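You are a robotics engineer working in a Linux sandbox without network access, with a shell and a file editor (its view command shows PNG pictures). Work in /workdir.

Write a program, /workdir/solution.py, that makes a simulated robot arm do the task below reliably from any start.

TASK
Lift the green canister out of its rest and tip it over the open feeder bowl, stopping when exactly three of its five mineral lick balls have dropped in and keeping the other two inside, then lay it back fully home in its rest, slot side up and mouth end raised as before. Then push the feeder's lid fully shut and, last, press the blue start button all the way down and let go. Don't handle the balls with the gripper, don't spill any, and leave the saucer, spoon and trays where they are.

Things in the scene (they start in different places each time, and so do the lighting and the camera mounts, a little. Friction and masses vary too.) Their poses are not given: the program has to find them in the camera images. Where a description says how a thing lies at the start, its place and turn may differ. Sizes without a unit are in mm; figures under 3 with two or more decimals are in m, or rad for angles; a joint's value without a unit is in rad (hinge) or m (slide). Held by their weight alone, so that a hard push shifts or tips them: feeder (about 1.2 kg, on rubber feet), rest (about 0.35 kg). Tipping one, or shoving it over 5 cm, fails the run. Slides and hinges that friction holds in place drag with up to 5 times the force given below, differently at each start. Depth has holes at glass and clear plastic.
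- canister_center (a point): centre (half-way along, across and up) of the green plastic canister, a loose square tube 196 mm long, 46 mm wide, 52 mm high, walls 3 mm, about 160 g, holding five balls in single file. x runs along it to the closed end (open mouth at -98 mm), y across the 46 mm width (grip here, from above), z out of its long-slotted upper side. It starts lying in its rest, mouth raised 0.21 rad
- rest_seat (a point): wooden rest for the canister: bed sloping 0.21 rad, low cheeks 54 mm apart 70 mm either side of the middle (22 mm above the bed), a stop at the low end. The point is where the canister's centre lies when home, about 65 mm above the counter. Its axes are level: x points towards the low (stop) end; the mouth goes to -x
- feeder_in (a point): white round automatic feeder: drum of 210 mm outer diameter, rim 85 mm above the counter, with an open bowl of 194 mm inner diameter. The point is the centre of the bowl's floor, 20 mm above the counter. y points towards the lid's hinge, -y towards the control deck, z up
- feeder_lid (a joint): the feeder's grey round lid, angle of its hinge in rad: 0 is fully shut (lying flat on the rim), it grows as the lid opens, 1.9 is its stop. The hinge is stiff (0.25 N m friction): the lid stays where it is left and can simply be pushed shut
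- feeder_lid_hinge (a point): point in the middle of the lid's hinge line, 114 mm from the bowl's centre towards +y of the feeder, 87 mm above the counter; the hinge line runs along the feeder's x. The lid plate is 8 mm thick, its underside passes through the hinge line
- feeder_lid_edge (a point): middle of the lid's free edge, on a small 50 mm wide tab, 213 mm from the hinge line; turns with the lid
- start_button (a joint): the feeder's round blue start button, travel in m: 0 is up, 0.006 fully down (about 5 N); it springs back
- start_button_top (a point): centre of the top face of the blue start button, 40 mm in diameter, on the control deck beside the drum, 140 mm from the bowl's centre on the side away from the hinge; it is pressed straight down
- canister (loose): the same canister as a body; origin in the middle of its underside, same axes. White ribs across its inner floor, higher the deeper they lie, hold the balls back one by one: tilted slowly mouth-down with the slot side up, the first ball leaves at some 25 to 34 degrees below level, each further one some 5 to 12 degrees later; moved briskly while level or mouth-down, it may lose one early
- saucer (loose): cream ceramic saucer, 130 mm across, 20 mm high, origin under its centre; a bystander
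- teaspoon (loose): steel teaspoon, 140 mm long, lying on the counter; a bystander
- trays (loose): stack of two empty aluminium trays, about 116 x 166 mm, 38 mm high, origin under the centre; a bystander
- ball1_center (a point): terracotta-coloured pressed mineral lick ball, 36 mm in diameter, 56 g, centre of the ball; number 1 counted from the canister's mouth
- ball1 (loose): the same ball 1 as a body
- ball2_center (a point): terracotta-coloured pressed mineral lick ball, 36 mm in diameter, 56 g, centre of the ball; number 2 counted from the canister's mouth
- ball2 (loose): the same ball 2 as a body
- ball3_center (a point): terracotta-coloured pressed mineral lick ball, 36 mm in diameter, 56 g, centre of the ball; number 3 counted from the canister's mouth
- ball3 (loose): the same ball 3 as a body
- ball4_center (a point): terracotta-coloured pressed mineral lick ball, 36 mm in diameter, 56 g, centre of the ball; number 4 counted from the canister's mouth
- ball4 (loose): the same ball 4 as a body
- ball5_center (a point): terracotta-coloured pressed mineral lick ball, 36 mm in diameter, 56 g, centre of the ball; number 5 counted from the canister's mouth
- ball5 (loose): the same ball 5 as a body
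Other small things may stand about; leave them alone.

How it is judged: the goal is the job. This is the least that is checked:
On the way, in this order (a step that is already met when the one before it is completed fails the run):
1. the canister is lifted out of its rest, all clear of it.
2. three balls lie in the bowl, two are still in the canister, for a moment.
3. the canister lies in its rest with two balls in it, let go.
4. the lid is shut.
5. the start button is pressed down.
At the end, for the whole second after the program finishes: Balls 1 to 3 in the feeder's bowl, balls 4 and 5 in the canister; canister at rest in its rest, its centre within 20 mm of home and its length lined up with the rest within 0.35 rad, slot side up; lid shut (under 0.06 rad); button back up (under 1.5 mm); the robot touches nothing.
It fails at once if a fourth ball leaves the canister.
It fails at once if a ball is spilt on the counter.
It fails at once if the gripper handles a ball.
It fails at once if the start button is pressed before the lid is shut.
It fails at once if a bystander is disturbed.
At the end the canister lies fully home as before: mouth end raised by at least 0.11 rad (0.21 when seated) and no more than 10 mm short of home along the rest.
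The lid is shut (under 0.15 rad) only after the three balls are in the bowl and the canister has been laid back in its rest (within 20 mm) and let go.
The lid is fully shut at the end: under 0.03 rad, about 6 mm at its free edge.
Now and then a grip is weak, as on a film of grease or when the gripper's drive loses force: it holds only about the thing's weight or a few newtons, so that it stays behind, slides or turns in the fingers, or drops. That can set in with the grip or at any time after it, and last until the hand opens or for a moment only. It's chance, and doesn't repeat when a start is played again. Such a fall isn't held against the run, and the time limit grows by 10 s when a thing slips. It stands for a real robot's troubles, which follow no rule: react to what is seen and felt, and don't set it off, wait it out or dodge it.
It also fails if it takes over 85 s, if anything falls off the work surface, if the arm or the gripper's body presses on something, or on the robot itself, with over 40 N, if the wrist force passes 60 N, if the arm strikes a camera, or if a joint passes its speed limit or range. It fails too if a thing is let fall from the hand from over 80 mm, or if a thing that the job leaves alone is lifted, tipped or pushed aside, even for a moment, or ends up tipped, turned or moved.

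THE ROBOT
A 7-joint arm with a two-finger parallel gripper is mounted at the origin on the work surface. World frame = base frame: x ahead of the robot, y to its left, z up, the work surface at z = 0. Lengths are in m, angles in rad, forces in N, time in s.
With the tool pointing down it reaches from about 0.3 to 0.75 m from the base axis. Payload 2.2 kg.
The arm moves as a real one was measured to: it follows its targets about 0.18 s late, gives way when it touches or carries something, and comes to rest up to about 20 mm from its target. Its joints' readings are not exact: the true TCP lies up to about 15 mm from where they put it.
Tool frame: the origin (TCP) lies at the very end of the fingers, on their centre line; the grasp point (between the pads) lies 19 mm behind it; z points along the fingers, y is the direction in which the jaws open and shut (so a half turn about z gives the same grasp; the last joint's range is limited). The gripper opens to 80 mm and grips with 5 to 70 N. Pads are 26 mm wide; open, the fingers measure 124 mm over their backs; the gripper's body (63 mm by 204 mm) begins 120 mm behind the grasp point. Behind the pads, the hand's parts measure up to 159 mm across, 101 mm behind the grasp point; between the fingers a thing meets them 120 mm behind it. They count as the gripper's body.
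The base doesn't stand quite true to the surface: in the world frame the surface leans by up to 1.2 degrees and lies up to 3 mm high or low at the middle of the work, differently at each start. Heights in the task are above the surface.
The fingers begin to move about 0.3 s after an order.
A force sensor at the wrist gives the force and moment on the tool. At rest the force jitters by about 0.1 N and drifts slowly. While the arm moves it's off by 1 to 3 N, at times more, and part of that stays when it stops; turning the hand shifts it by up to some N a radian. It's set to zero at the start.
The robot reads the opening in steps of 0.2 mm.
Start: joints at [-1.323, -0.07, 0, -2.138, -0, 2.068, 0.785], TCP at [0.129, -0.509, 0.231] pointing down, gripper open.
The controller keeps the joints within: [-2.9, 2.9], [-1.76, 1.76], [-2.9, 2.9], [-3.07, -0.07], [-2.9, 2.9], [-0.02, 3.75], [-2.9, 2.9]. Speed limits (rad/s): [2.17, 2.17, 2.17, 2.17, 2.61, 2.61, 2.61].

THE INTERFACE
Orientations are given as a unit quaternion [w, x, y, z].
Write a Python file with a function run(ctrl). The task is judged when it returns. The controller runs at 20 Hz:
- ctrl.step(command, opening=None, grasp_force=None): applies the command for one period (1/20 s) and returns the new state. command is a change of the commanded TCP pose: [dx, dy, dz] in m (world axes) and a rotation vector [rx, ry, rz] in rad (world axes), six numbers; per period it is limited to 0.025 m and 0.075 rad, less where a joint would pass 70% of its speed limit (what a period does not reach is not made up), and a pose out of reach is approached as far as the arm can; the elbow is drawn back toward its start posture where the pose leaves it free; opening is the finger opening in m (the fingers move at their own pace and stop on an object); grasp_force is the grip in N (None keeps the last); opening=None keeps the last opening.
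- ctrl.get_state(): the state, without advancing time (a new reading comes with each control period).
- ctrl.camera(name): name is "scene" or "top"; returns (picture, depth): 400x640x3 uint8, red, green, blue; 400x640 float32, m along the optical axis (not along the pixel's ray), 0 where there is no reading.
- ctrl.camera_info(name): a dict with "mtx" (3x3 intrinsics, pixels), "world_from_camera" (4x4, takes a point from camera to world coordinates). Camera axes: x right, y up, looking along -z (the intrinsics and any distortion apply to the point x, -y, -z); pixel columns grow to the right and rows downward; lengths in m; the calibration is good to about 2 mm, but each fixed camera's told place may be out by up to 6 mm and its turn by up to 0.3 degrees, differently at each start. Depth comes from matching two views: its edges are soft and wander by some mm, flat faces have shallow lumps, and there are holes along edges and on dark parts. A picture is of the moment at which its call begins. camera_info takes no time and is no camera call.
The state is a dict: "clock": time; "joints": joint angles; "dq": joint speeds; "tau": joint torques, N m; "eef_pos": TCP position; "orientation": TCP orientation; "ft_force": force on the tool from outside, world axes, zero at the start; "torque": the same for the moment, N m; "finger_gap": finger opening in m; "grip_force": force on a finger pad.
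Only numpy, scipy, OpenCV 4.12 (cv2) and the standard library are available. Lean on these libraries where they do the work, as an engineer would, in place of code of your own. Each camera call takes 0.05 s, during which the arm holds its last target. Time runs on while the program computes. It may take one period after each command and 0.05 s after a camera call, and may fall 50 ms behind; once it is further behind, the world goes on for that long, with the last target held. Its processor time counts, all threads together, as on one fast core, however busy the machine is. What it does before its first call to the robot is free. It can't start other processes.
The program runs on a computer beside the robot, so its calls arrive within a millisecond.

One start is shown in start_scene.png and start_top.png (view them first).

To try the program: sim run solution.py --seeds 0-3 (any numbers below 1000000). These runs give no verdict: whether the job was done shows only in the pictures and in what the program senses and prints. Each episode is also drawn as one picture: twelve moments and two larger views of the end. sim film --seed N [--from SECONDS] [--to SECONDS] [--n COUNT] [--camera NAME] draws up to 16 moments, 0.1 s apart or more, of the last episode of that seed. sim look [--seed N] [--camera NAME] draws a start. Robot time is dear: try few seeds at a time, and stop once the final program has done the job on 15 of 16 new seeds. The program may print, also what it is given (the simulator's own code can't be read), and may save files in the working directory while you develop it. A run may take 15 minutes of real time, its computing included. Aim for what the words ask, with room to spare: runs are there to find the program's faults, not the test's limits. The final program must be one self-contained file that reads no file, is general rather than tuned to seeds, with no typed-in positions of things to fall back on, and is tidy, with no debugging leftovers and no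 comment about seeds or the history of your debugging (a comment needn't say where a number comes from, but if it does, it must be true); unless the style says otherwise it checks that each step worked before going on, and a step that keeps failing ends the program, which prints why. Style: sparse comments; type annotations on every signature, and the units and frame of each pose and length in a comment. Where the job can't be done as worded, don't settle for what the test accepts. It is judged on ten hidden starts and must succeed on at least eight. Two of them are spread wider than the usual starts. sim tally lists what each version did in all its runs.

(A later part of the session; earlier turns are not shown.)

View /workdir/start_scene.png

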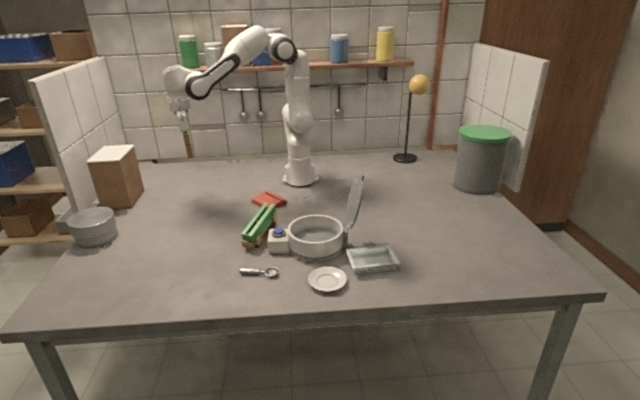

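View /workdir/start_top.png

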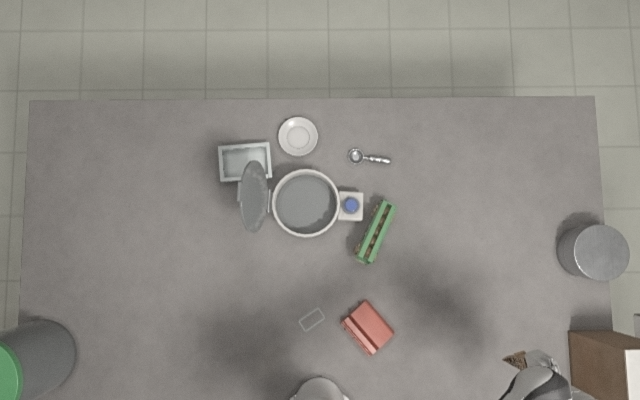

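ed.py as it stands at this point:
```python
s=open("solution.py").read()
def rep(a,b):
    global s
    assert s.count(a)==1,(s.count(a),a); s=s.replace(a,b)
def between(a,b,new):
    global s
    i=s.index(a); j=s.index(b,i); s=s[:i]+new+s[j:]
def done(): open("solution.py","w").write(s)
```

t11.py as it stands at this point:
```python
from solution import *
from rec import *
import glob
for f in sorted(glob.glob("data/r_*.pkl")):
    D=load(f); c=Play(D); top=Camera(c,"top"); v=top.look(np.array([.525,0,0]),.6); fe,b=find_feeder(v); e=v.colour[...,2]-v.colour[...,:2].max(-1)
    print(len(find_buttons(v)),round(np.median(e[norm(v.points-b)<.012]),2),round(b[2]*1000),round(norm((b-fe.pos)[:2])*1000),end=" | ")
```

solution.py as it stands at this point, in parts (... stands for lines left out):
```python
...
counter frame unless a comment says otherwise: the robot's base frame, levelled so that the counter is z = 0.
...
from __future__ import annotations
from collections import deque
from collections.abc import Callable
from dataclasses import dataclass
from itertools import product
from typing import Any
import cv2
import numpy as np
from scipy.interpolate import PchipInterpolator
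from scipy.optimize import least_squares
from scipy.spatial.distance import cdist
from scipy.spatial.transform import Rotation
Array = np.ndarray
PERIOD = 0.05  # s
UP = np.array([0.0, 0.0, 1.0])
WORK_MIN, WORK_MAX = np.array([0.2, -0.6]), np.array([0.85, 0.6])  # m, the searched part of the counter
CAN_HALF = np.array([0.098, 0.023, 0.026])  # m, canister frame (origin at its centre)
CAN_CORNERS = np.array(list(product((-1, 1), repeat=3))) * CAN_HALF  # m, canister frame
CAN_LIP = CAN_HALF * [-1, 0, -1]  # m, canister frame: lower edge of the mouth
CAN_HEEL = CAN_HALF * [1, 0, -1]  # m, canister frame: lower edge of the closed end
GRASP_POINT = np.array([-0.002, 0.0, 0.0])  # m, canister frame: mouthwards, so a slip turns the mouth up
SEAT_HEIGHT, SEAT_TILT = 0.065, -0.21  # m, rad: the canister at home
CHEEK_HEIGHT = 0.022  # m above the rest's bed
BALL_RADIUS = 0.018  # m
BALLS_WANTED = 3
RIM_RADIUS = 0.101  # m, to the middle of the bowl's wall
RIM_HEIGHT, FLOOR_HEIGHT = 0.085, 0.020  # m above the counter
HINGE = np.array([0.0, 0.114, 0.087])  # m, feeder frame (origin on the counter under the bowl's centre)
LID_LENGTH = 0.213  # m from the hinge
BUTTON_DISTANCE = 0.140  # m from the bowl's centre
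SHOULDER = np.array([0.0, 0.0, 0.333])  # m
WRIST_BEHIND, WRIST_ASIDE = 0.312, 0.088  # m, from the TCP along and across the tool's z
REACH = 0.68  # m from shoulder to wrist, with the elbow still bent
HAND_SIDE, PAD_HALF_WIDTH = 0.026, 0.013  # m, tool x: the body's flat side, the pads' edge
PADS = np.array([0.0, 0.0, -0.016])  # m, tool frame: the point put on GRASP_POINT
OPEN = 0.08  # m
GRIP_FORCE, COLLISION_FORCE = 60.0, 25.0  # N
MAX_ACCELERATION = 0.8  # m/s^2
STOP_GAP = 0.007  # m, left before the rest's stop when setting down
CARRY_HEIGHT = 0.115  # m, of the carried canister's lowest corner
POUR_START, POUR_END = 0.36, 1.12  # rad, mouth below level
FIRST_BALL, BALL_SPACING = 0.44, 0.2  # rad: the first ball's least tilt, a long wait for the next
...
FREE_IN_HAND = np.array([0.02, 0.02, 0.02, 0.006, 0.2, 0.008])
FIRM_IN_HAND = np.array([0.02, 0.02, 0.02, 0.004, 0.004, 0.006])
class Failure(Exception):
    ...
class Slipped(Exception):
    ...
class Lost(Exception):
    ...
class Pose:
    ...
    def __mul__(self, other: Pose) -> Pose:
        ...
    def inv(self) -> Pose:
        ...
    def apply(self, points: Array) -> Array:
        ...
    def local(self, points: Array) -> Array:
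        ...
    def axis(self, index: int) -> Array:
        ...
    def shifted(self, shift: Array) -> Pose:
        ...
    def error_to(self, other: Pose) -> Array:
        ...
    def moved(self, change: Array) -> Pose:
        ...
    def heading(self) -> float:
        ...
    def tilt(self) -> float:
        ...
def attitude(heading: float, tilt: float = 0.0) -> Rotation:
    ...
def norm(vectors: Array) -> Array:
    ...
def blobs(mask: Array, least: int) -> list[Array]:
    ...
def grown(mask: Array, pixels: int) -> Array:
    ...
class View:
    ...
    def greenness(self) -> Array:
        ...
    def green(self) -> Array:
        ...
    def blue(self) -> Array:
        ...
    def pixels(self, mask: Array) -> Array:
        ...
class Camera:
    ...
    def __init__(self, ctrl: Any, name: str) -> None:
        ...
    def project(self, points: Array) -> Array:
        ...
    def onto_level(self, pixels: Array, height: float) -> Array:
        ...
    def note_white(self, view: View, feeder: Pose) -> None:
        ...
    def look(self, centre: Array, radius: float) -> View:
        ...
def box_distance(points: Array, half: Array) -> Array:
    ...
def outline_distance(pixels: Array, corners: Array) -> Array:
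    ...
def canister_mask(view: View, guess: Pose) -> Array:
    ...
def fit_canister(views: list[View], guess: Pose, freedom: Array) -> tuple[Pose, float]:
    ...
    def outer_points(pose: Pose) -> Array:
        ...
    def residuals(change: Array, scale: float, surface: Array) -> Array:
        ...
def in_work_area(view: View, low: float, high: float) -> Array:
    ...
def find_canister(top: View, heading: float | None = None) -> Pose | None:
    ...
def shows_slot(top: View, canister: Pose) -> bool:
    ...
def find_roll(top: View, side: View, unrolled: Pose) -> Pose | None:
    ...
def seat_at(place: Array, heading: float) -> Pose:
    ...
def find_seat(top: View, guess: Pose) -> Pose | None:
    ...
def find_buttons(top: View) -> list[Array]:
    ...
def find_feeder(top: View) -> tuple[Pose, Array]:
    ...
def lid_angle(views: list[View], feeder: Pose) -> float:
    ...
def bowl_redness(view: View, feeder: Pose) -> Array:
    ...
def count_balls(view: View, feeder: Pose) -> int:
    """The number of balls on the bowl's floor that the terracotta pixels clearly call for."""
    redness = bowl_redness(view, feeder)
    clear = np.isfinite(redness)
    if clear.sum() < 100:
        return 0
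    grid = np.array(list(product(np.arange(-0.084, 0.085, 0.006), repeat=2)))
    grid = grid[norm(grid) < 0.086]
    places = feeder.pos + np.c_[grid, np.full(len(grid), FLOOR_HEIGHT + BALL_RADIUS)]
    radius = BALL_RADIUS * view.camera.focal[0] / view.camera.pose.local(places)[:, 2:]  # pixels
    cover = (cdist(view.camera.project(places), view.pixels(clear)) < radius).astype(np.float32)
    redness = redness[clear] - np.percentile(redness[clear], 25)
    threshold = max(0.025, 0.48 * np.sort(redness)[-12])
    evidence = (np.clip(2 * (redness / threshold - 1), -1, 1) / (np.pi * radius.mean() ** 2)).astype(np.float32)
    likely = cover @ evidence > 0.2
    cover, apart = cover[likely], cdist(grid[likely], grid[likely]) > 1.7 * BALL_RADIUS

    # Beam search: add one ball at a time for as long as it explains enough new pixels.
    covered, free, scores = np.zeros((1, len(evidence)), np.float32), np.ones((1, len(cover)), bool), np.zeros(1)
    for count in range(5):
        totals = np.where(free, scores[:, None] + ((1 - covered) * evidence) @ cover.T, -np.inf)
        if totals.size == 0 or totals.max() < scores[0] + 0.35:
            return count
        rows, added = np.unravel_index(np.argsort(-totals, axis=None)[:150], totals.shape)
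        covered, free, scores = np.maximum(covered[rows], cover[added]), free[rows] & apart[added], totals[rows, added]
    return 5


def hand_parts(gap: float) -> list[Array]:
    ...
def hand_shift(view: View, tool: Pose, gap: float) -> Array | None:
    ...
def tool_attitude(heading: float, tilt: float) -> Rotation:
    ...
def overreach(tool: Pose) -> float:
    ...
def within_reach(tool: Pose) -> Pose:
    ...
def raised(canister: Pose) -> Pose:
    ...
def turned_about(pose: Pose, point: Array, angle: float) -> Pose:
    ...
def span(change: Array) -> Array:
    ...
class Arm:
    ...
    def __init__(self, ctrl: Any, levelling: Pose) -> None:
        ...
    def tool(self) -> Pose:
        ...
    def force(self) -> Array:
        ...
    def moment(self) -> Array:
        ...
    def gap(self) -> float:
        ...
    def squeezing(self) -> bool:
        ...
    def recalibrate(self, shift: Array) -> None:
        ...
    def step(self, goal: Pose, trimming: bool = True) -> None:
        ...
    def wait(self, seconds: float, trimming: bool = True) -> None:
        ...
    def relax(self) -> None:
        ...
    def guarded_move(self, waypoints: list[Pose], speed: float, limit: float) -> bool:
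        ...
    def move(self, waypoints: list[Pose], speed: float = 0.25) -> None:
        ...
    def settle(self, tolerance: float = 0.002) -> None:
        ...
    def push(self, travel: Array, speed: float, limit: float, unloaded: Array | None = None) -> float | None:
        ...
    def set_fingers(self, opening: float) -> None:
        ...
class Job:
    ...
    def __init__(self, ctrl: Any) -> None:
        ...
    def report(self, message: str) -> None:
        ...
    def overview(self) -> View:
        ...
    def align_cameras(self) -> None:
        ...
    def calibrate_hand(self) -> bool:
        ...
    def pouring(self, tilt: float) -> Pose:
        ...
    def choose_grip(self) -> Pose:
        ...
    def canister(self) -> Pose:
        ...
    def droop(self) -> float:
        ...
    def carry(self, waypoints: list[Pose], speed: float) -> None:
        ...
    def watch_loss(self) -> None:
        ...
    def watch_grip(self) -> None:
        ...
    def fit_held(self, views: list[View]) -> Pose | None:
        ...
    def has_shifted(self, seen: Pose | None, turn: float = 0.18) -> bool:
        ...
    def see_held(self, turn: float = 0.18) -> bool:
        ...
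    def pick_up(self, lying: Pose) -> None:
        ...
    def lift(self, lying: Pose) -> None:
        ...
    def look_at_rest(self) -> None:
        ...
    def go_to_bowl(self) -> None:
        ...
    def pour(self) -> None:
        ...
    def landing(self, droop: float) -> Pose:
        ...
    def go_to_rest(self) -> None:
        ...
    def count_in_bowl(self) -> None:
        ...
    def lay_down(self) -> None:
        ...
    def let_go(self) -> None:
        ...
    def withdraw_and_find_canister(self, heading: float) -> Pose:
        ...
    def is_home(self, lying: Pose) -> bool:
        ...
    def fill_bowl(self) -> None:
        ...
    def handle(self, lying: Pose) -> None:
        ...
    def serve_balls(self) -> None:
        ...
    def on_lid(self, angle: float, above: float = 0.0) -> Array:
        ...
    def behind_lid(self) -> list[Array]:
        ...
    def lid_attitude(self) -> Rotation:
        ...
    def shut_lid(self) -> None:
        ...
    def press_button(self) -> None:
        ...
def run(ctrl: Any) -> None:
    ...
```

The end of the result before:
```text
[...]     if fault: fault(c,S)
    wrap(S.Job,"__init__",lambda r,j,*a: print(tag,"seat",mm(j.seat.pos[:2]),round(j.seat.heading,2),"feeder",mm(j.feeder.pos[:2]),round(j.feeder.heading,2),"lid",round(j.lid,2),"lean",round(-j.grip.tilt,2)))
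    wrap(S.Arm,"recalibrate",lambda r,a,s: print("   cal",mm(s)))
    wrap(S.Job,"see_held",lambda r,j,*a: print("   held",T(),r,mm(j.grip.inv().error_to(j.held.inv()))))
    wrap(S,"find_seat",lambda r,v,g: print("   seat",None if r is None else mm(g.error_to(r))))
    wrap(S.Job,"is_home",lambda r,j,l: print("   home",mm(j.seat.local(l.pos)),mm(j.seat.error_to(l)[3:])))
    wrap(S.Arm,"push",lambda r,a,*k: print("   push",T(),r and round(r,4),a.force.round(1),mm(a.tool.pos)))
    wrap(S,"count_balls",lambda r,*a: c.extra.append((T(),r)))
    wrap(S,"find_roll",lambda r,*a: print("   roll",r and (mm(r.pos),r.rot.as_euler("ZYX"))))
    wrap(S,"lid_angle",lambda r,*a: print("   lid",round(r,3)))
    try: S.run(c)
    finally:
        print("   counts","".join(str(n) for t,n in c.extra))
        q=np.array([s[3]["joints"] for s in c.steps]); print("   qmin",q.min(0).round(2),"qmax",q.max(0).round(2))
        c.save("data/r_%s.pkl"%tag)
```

```bash
cd /workdir && cat rec.py; cat v5.py; sim run dev.py --seeds 111 | grep -v printed | cut -c1-400; ls -t data | head -3
```

```text
import numpy as np, pickle
W=np.s_[90:340,150:500]
class Rec:
    def __init__(s,c): s.c=c; s.steps=[]; s.imgs=[]; s.info={n:c.camera_info(n) for n in ("top","scene")}
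    def step(s,cmd,opening=None,grasp_force=None):
        st=s.c.step(cmd,opening,grasp_force); s.steps.append((np.array(cmd),opening,grasp_force,st)); return st
    def get_state(s): return s.c.get_state()
    def camera(s,n):
        st=s.c.get_state(); r=s.c.camera(n); w=W if len(s.imgs)>3 else np.s_[:,:]
        s.imgs.append((n,st,r[0][w].copy(),(r[1][w]*1e4).clip(0,65000).astype(np.uint16))); return r
    def camera_info(s,n): return s.c.camera_info(n)
    def save(s,f):
        pickle.dump(dict(steps=s.steps,info=s.info,n=len(s.imgs),extra=getattr(s,"extra",None)),open(f,"wb"))
        for i in range(0,len(s.imgs),100): pickle.dump(s.imgs[i:i+100],open(f+".%d"%i,"wb"))
def load(f):
    D=pickle.load(open(f,"rb")); D["imgs"]=[]
    for i in range(0,D["n"],100):
        for n,st,a,d in pickle.load(open(f+".%d"%i,"rb")):
            if a.shape[0]<400:
                A=np.zeros((400,640,3),np.uint8);B=np.zeros((400,640),np.uint16);A[W]=a;B[W]=d;a,d=A,B
            D["imgs"].append((n,st,a,d.astype(np.float32)/1e4))
    return D
class Play:
    def __init__(s,D): s.D=D; s.k=0
    def camera_info(s,n): return s.D["info"][n]
    def camera(s,n): assert s.D["imgs"][s.k][0]==n; return s.D["imgs"][s.k][2:]
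from solution import *
from rec import *
import sys
D=load(f"data/r_{sys.argv[1]}.pkl"); c=Play(D); t0,t1=map(float,sys.argv[2:4])
c.k=0; top=Camera(c,"top"); c.k=1; sc=Camera(c,"scene"); c.k=2; fe,b=find_feeder(top.look(np.array([.525,0,0]),.6))
L=[x for x in D["imgs"] if x[0]=="scene" and t0<=x[1]["clock"]<=t1]; L=L[::max(1,-(-len(L)//40))]
u=sc.project(fe.pos+UP*.11).astype(int);h=int(sys.argv[4]) if len(sys.argv)>4 else 32;T=[]; E=np.array(D["extra"])
for n,st,a,d in L:
    im=cv2.resize(a[u[1]-h:u[1]+h,u[0]-h:u[0]+h,::-1],(240,240),interpolation=cv2.INTER_CUBIC); cv2.putText(im,"%.1f n=%d"%(st["clock"],E[abs(E[:,0]-st["clock"]-.05).argmin(),1]),(2,14),0,.5,(0,255,255)); T.append(im)
T+=[T[0]*0]*(-len(T)%8)
cv2.imwrite("a.png",np.vstack([np.hstack(T[i:i+8]) for i in range(0,len(T),8)]))
seed 111: ran (48.2 s)
  peaks (forces smoothed over 0.04 s; joint_speed as a share of its limit): {'wrist_N': 15.98, 'joint_speed': 0.59}
       lid 1.747
    513234 seat [ 567 -252] -0.34 feeder [458  27] 0.05 lid 1.75 lean 2.94
       home [0 0 0] [0 0 0]
       cal [-4 -3 -2]
       held 7.3 False [ 5 -7 -1 -1 -1 -3]
       home [0 0 0] [0 0 0]
      7.2 s  canister lifted
       seat [  2  -1   0   0   0 -11]
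       held 10.4 False [ 1  1  2  0 -1 -1]
     14.4 s  ball 1 dropped at 31 degrees
     17.7 s  ball 2 dropped at 39 degrees
     21.8 s  ball 3 dropped at 47 degrees
     25.2 s  3 balls in the bowl
       held 25.5 False [ 8 -6 -1 -2 -2 -6]
       push 28.1 0.0006 [-1.1  0.6  0.9] [ 546 -248   55]
     29.1 s  canister laid down
       home [ 5  1 -2] [-3 -8 -5]
       home [ 5  1 -2] [-3 -8 -5]
     31.9 s  canister home
       push 39.4 0.0271 [-4.3  2.3 12.4] [460 -37  98]
       lid 0.046
     40.2 s  lid shut
       cal [-2 -1 -1]
       push 45.5 0.0054 [-5.7  1.  11.9] [ 469 -110   79]
     46.9 s  button pressed, 5 mm of travel felt
       counts 00000000000000000000000000000000111111111111111111111111111111111111111111111111111111111111111111111111111333
       qmin [-1.32 -0.43 -0.14 -2.72 -0.12  1.48  0.43] qmax [ 0.27  0.87  0.38 -1.08  0.08  3.11  1.27]
seed 111 drawn, picture: /workdir/pics/film_62_111.png
1 run
r_513234.pkl.100
r_513234.pkl.0
r_513234.pkl
```

```bash
cd /workdir && cat > v6.py <<'E'
from solution import *
from rec import *
import sys
D=load(f"data/r_{sys.argv[1]}.pkl"); c=Play(D)
c.k=0; top=Camera(c,"top"); c.k=1; sc=Camera(c,"scene"); c.k=2; fe,b=find_feeder(top.look(np.array([.525,0,0]),.6))
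rows=[]
idx=[i for i,x in enumerate(D["imgs"]) if x[0]=="top" and 24<x[1]["clock"]<25.4][:3]
si=[i for i,x in enumerate(D["imgs"]) if x[0]=="scene" and 13<x[1]["clock"]<22][::18]
T=[];R=[]
for i in idx+si:
    c.k=i; cam=top if D["imgs"][i][0]=="top" else sc
    v=cam.look(fe.pos+.06*UP,.13); r=bowl_redness(v,fe); x=r[np.isfinite(r)]; p=np.percentile(x,25)
    print(cam.name,D["imgs"][i][1]["clock"],count_balls(v,fe),len(x),"p25 %.3f"%p,"top",(np.sort(x)[[-1,-12,-30,-60]]-p).round(3))
    a=D["imgs"][i][2][v.corner[1]:v.corner[1]+r.shape[0],v.corner[0]:v.corner[0]+r.shape[1],::-1]
    T.append(cv2.resize(a,(240,240),interpolation=cv2.INTER_NEAREST))
    R.append(cv2.resize(cv2.applyColorMap((np.nan_to_num(r-p).clip(0,.25)*1020).astype(np.uint8),cv2.COLORMAP_JET),(240,240),interpolation=cv2.INTER_NEAREST))
cv2.imwrite("a.png",np.vstack([np.hstack(T),np.hstack(R)]))
E
python3 v6.py 513234; ls data/*.pkl | wc -l
```

View /workdir/a.png

```text
top 25.25 3 3191 p25 -0.004 top [0.138 0.118 0.11  0.106]
top 25.3 3 3191 p25 -0.004 top [0.136 0.119 0.11  0.106]
top 25.35 3 3191 p25 -0.004 top [0.145 0.118 0.11  0.105]
scene 13.1 0 582 p25 -0.005 top [0.019 0.011 0.009 0.007]
scene 14.9 1 631 p25 -0.002 top [0.167 0.124 0.083 0.065]
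scene 16.7 1 651 p25 -0.003 top [0.152 0.122 0.086 0.065]
scene 18.5 1 650 p25 -0.003 top [0.184 0.114 0.089 0.044]
scene 20.3 1 661 p25 -0.003 top [0.157 0.117 0.084 0.033]
21
```

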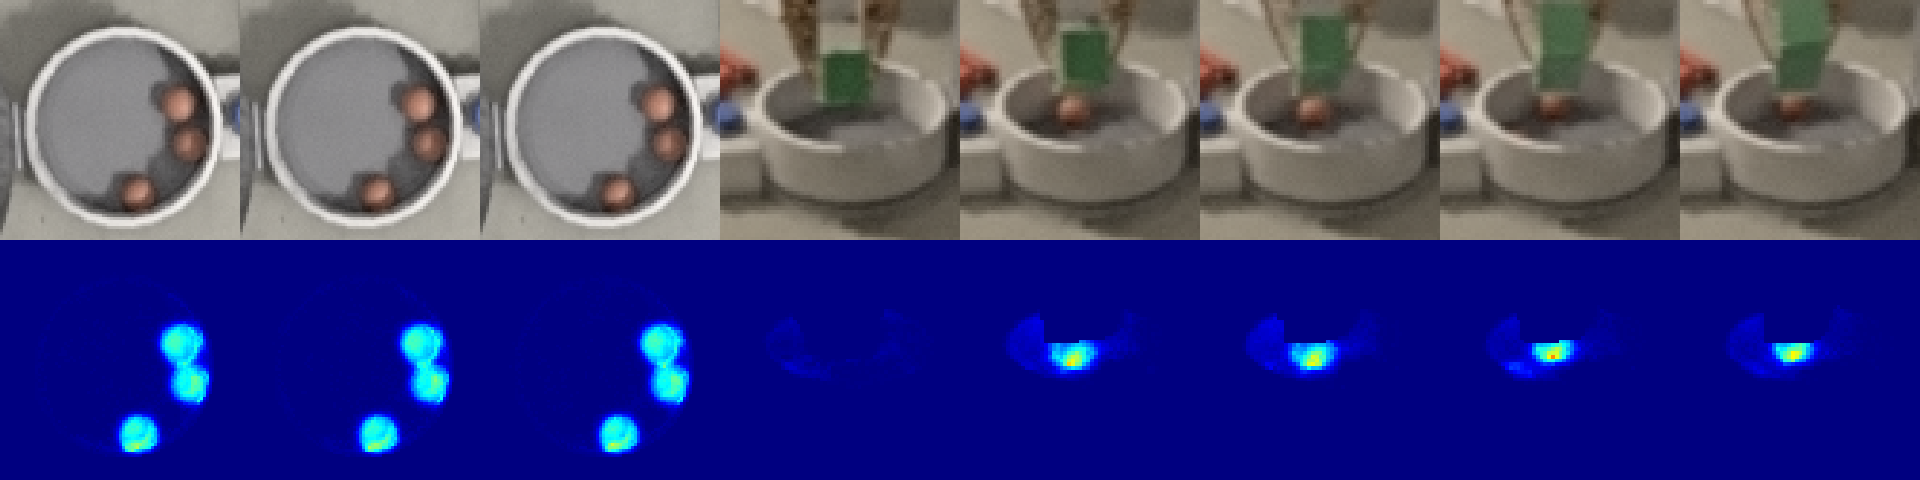

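```bash
cd /workdir && cat > t20.py <<'E'
import sys; sys.path.insert(0,"/workdir")
import numpy as np, solution as S, pickle
def run(c):
    L=[]
    for i in range(25):
        top=S.Camera(c,"top"); v=top.look(np.r_[(S.WORK_MIN+S.WORK_MAX)/2,0.],.6)
        fe,b=S.find_feeder(v); print(np.round(fe.pos*1000),round(fe.heading,2),np.round(b*1000),top.gain.round(3))
E
sim run t20.py --seeds 111 | grep -v printed
python3 - <<'E'
import cv2,numpy as np
a=cv2.imread("/workdir/pics/film_61_111.png");b=cv2.imread("/workdir/pics/film_62_111.png")
f=lambda im:np.hstack([cv2.resize(im[y+70:y+150,x+100:x+200],None,fx=4,fy=4,interpolation=cv2.INTER_CUBIC) for x,y in ((900,0),(0,225),(300,225),(600,225))])
cv2.imwrite("/workdir/a.png",np.vstack([f(a),f(b)]))
E
```

View /workdir/a.png

```text
seed 111: ran (3.8 s)
  peaks (forces smoothed over 0.04 s; joint_speed as a share of its limit): {'wrist_N': 0.06, 'joint_speed': 0.0}
    [457.  27.   0.] 0.05 [ 465. -112.   81.] [0.968 0.987 1.049]
    [457.  27.   0.] 0.05 [ 464. -112.   80.] [0.968 0.987 1.049]
    [458.  27.   0.] 0.05 [ 465. -112.   81.] [0.968 0.987 1.049]
    [458.  26.   0.] 0.05 [ 465. -112.   80.] [0.968 0.987 1.049]
    [457.  28.   0.] 0.05 [ 465. -112.   82.] [0.968 0.987 1.049]
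    [457.  26.   0.] 0.05 [ 464. -112.   80.] [0.968 0.987 1.049]
    [458.  26.   0.] 0.05 [ 465. -112.   80.] [0.968 0.987 1.049]
    [457.  27.   0.] 0.06 [ 465. -112.   80.] [0.968 0.987 1.049]
    [457.  27.   0.] 0.05 [ 465. -112.   81.] [0.968 0.987 1.049]
    [457.  27.   0.] 0.06 [ 465. -112.   80.] [0.968 0.987 1.049]
    [457.  27.   0.] 0.06 [ 465. -112.   81.] [0.968 0.987 1.049]
    [458.  27.   0.] 0.05 [ 465. -112.   81.] [0.968 0.987 1.049]
    [458.  27.   0.] 0.05 [ 465. -112.   79.] [0.968 0.987 1.049]
    [457.  27.   0.] 0.05 [ 465. -112.   81.] [0.968 0.987 1.049]
    [457.  27.   0.] 0.05 [ 465. -112.   80.] [0.968 0.987 1.049]
    [458.  27.   0.] 0.05 [ 464. -112.   80.] [0.968 0.987 1.049]
    [457.  27.   0.] 0.05 [ 465. -112.   81.] [0.968 0.987 1.049]
    [457.  27.   0.] 0.05 [ 464. -112.   80.] [0.968 0.987 1.049]
    [457.  27.   0.] 0.05 [ 464. -112.   81.] [0.968 0.987 1.049]
    [457.  27.   0.] 0.05 [ 465. -112.   80.] [0.968 0.987 1.049]
    [458.  27.   0.] 0.05 [ 465. -112.   81.] [0.968 0.987 1.049]
    [458.  27.   0.] 0.05 [ 465. -112.   80.] [0.968 0.987 1.049]
    [458.  28.   0.] 0.05 [ 465. -112.   80.] [0.968 0.987 1.049]
    [458.  27.   0.] 0.05 [ 465. -112.   80.] [0.968 0.987 1.049]
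    [458.  27.   0.] 0.05 [ 465. -112.   80.] [0.968 0.987 1.049]
1 run
```

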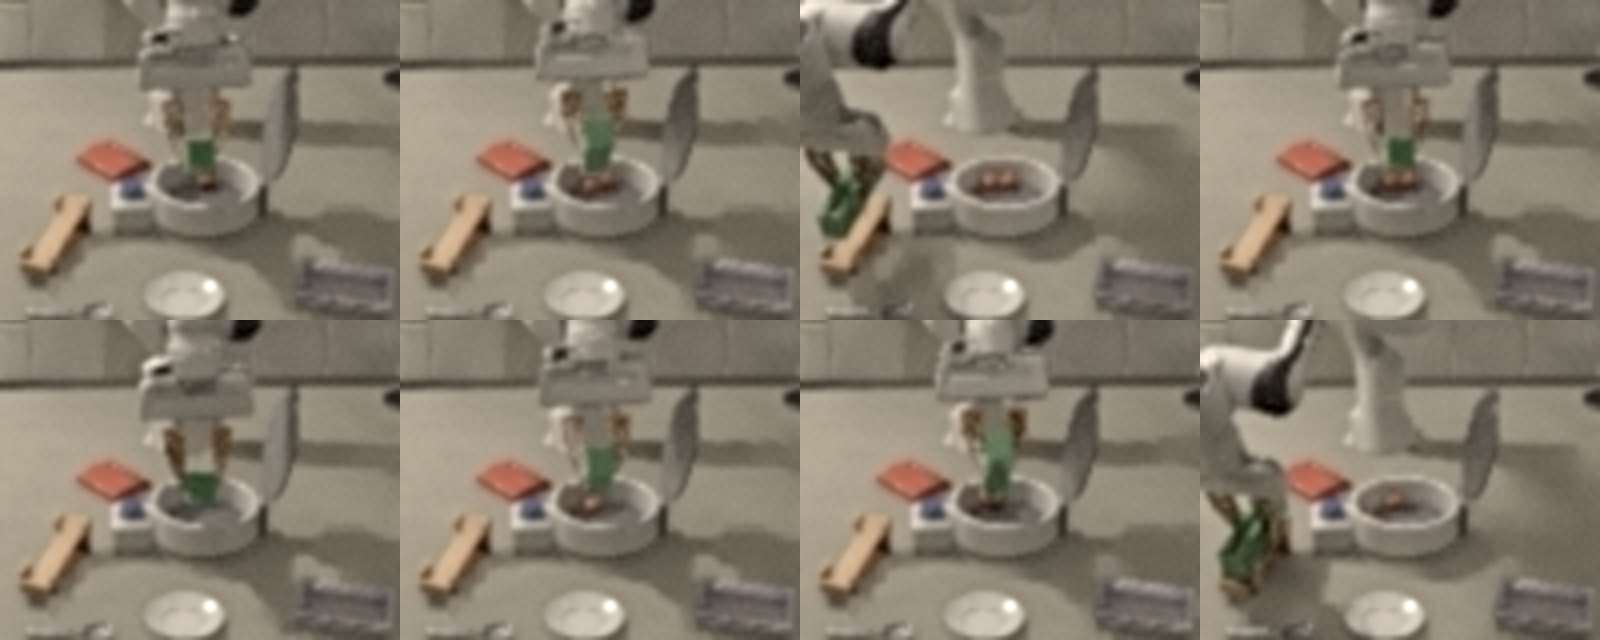

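```bash
cd /workdir && cat > t21.py <<'E'
from solution import *
from rec import *
a=cv2.imread("pics/film_61_111.png")[915:1010,248:345]
c=a[...,::-1]*np.array([.968,.987,1.049])+8; c/=c.sum(-1,keepdims=True); r=c[...,0]-c[...,1]
print(np.sort(r.ravel())[[-1,-12,-50,-100,-200,-400]])
cv2.imwrite("a.png",np.hstack([cv2.resize(x,None,fx=6,fy=6,interpolation=0) for x in (a,cv2.applyColorMap((r.clip(0,.25)*1020).astype(np.uint8),cv2.COLORMAP_JET))]))
D=load("data/r_513234.pkl"); c=Play(D)
c.k=0; top=Camera(c,"top"); c.k=2; fe,b=find_feeder(top.look(np.array([.525,0,0]),.6))
c.k=[i for i,x in enumerate(D["imgs"]) if x[0]=="top" and 25.2<x[1]["clock"]<25.4][0]
v=top.look(fe.pos+.06*UP,.13); px=v.pixels(np.ones(v.depth.shape,bool))
rng=np.random.default_rng(0); res={}
for t in range(300):
    n=rng.integers(1,6); P=[]
    while len(P)<n:
        an=rng.uniform(0,7); rr=.079 if rng.random()<.6 else .079*rng.random()**.5; p=rr*np.array([np.cos(an),np.sin(an)])
        if all(norm(p-q)>.036 for q in P): P.append(p)
    pl=fe.pos+np.c_[P,np.full(n,.038)]; rad=.018*top.focal[0]/top.pose.local(pl)[:,2:]
    m=(cdist(top.project(pl),px)<rad).any(0).reshape(v.depth.shape)
    col=np.full(v.colour.shape,1/3); col[m]+=[.07,-.035,-.035]
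    k=count_balls(View(top,v.corner,col,v.depth,v.points),fe); res[(int(n),k)]=res.get((int(n),k),0)+1
print(sorted(res.items()))
E
python3 t21.py
```

View /workdir/a.png

```text
[0.38756455 0.16074502 0.12781275 0.11346435 0.10336556 0.0925715 ]
[((1, 1), 49), ((2, 2), 64), ((3, 3), 60), ((4, 4), 61), ((5, 5), 66)]
```

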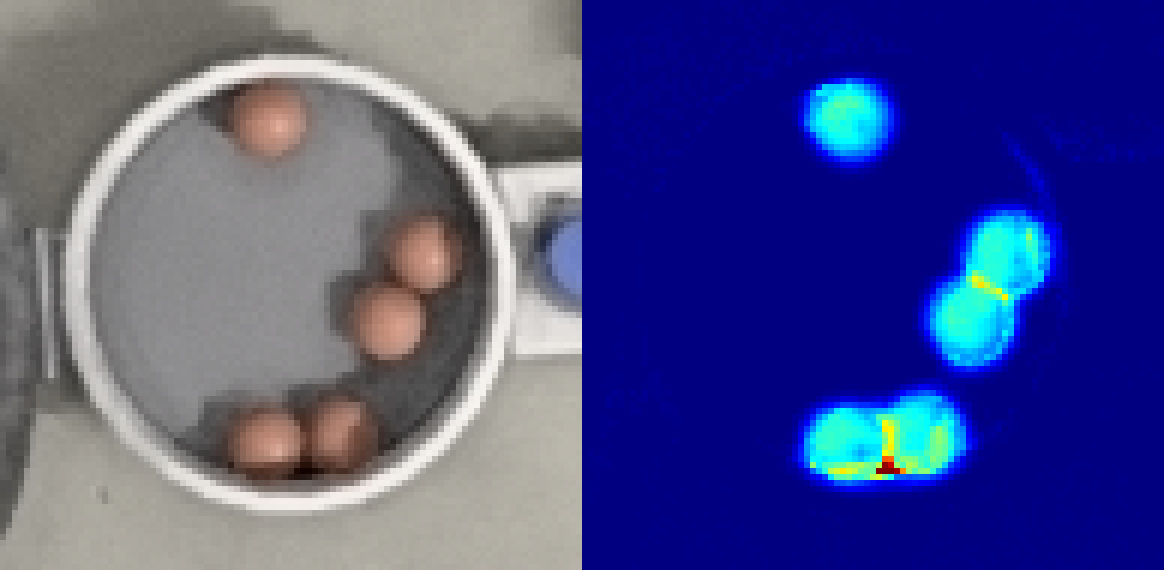

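```bash
cd /workdir && cp solution.py old_solution.py && python3 - <<'E'
from ed import *
rep("""    threshold = max(0.025, 0.48 * np.sort(redness)[-12])
""","""    reddish = redness[redness > 0.03]
    if len(reddish) < 12:
        return 0
    # Scaled to the bulk of the ball pixels, since the dark crevices between balls read far redder.
    threshold = max(0.025, 0.55 * np.percentile(reddish, 72))
""")
done()
E
cat > t22.py <<'E'
import solution as N, old_solution as O, glob, itertools
from solution import *
from rec import *
rl=lambda L:" ".join("%dx%d"%(k,len(list(g))) for k,g in itertools.groupby(L))
for f in sorted(glob.glob("data/r_*.pkl")):
    try:
        D=load(f); c=Play(D)
        c.k=0; top=Camera(c,"top"); c.k=1; sc=Camera(c,"scene"); c.k=2; fe,b=find_feeder(top.look(np.array([.525,0,0]),.6))
    except Exception as e: print(f,"skip",e); continue
    I=D["imgs"]; so,sn,tt=[],[],[]
    for i in range(6,len(I)-2):
        c.k=i
        if I[i][0]=="scene" and all(I[j][0]=="scene" for j in (i-2,i-1,i+1,i+2)):
            v=sc.look(fe.pos+.12*UP,.2); so.append(O.count_balls(v,fe)); sn.append(N.count_balls(v,fe))
        if all(I[j][0]=="top" for j in (i-1,i,i+1)):
            v=top.look(fe.pos+.06*UP,.13); r=bowl_redness(v,fe); x=r[np.isfinite(r)]
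            if len(x)<100: continue
            x=x-np.percentile(x,25); red=x[x>.03]
            if len(red)>12: tt.append((O.count_balls(v,fe),N.count_balls(v,fe),"thr %.3f>%.3f med %.3f"%(.48*np.sort(x)[-12],.55*np.percentile(red,72),np.median(red))))
    print(f,tt,"\n   old",rl(so),"\n   new",rl(sn))
E
python3 t22.py
```

```text
data/r_468011.pkl [] 
   old 0x34 1x37 2x2 1x31 
   new 0x34 1x35 2x35
data/r_468949.pkl [] 
   old 0x32 1x37 2x36 
   new 0x32 1x37 2x36
data/r_469573.pkl [] 
   old 0x34 1x33 2x5 1x1 2x3 1x1 2x2 1x2 2x1 1x1 2x2 1x1 2x3 1x2 2x3 1x3 2x2 1x2 2x1 
   new 0x34 1x33 2x35
data/r_473439.pkl [] 
   old 0x34 1x1 0x1 1x32 2x4 1x34 
   new 0x34 1x34 2x4 1x34
data/r_474265.pkl [] 
   old 0x32 1x36 2x5 1x31 
   new 0x32 1x36 2x7 1x1 2x1 1x3 2x24
data/r_478354.pkl [] 
   old 0x31 1x1 0x1 1x31 2x39 
   new 0x31 1x1 0x1 1x31 2x39
data/r_486876.pkl [] 
   old 0x34 1x9 0x20 1x37 
   new 0x34 1x4 0x2 1x3 0x20 1x37
data/r_487184.pkl [(3, 3, 'thr 0.063>0.055 med 0.085')] 
   old 0x33 1x69 
   new 0x33 1x69
data/r_487788.pkl [(3, 3, 'thr 0.057>0.054 med 0.081')] 
   old 0x36 1x68 
   new 0x36 1x68
data/r_489735.pkl [] 
   old 0x34 1x33 2x34 
   new 0x34 1x32 2x35
data/r_489803.pkl [] 
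   old 0x37 1x18 
   new 0x37 1x18
data/r_490300.pkl [] 
   old 0x32 1x1 0x1 1x35 2x33 
   new 0x32 1x1 0x1 1x35 2x33
data/r_494475.pkl [] 
   old 0x33 1x41 2x40 
   new 0x33 1x41 2x40
data/r_500619.pkl [] 
   old 0x35 1x35 2x2 1x36 
   new 0x35 1x35 2x38
data/r_503750.pkl [] 
   old 0x37 1x1 0x31 1x1 0x1 1x36 
   new 0x37 1x1 0x31 1x1 0x1 1x36
data/r_513223.pkl [] 
   old 0x28 1x32 2x2 1x43 
   new 0x28 1x32 2x5 1x1 2x5 1x1 2x9 1x1 2x2 1x1 2x3 1x1 2x1 1x2 2x1 1x1 2x2 1x1 2x8
data/r_513234.pkl [(3, 3, 'thr 0.057>0.053 med 0.085')] 
   old 0x32 1x73 
   new 0x32 1x36 2x3 1x34
data/r_522060.pkl [] 
   old 0x35 1x1 0x1 1x30 2x2 1x34 
   new 0x35 1x1 0x1 1x30 2x2 1x34
data/r_527356.pkl [] 
   old 0x34 1x34 2x1 1x1 2x33 
   new 0x34 1x34 2x35
data/r_527846.pkl [(1, 1, 'thr 0.049>0.049 med 0.072'), (1, 1, 'thr 0.049>0.050 med 0.072'), (1, 1, 'thr 0.050>0.050 med 0.072'), (3, 3, 'thr 0.048>0.047 med 0.071')] 
   old 0x36 1x1 0x1 1x17 0x3 1x20 2x40 
   new 0x36 1x1 0x1 1x17 0x3 1x20 2x40
data/r_528343.pkl [] 
   old 0x35 1x35 2x2 1x51 
   new 0x35 1x17 0x2 1x1 0x1 1x1 0x1 1x1 0x7 1x4 2x3 1x50
```

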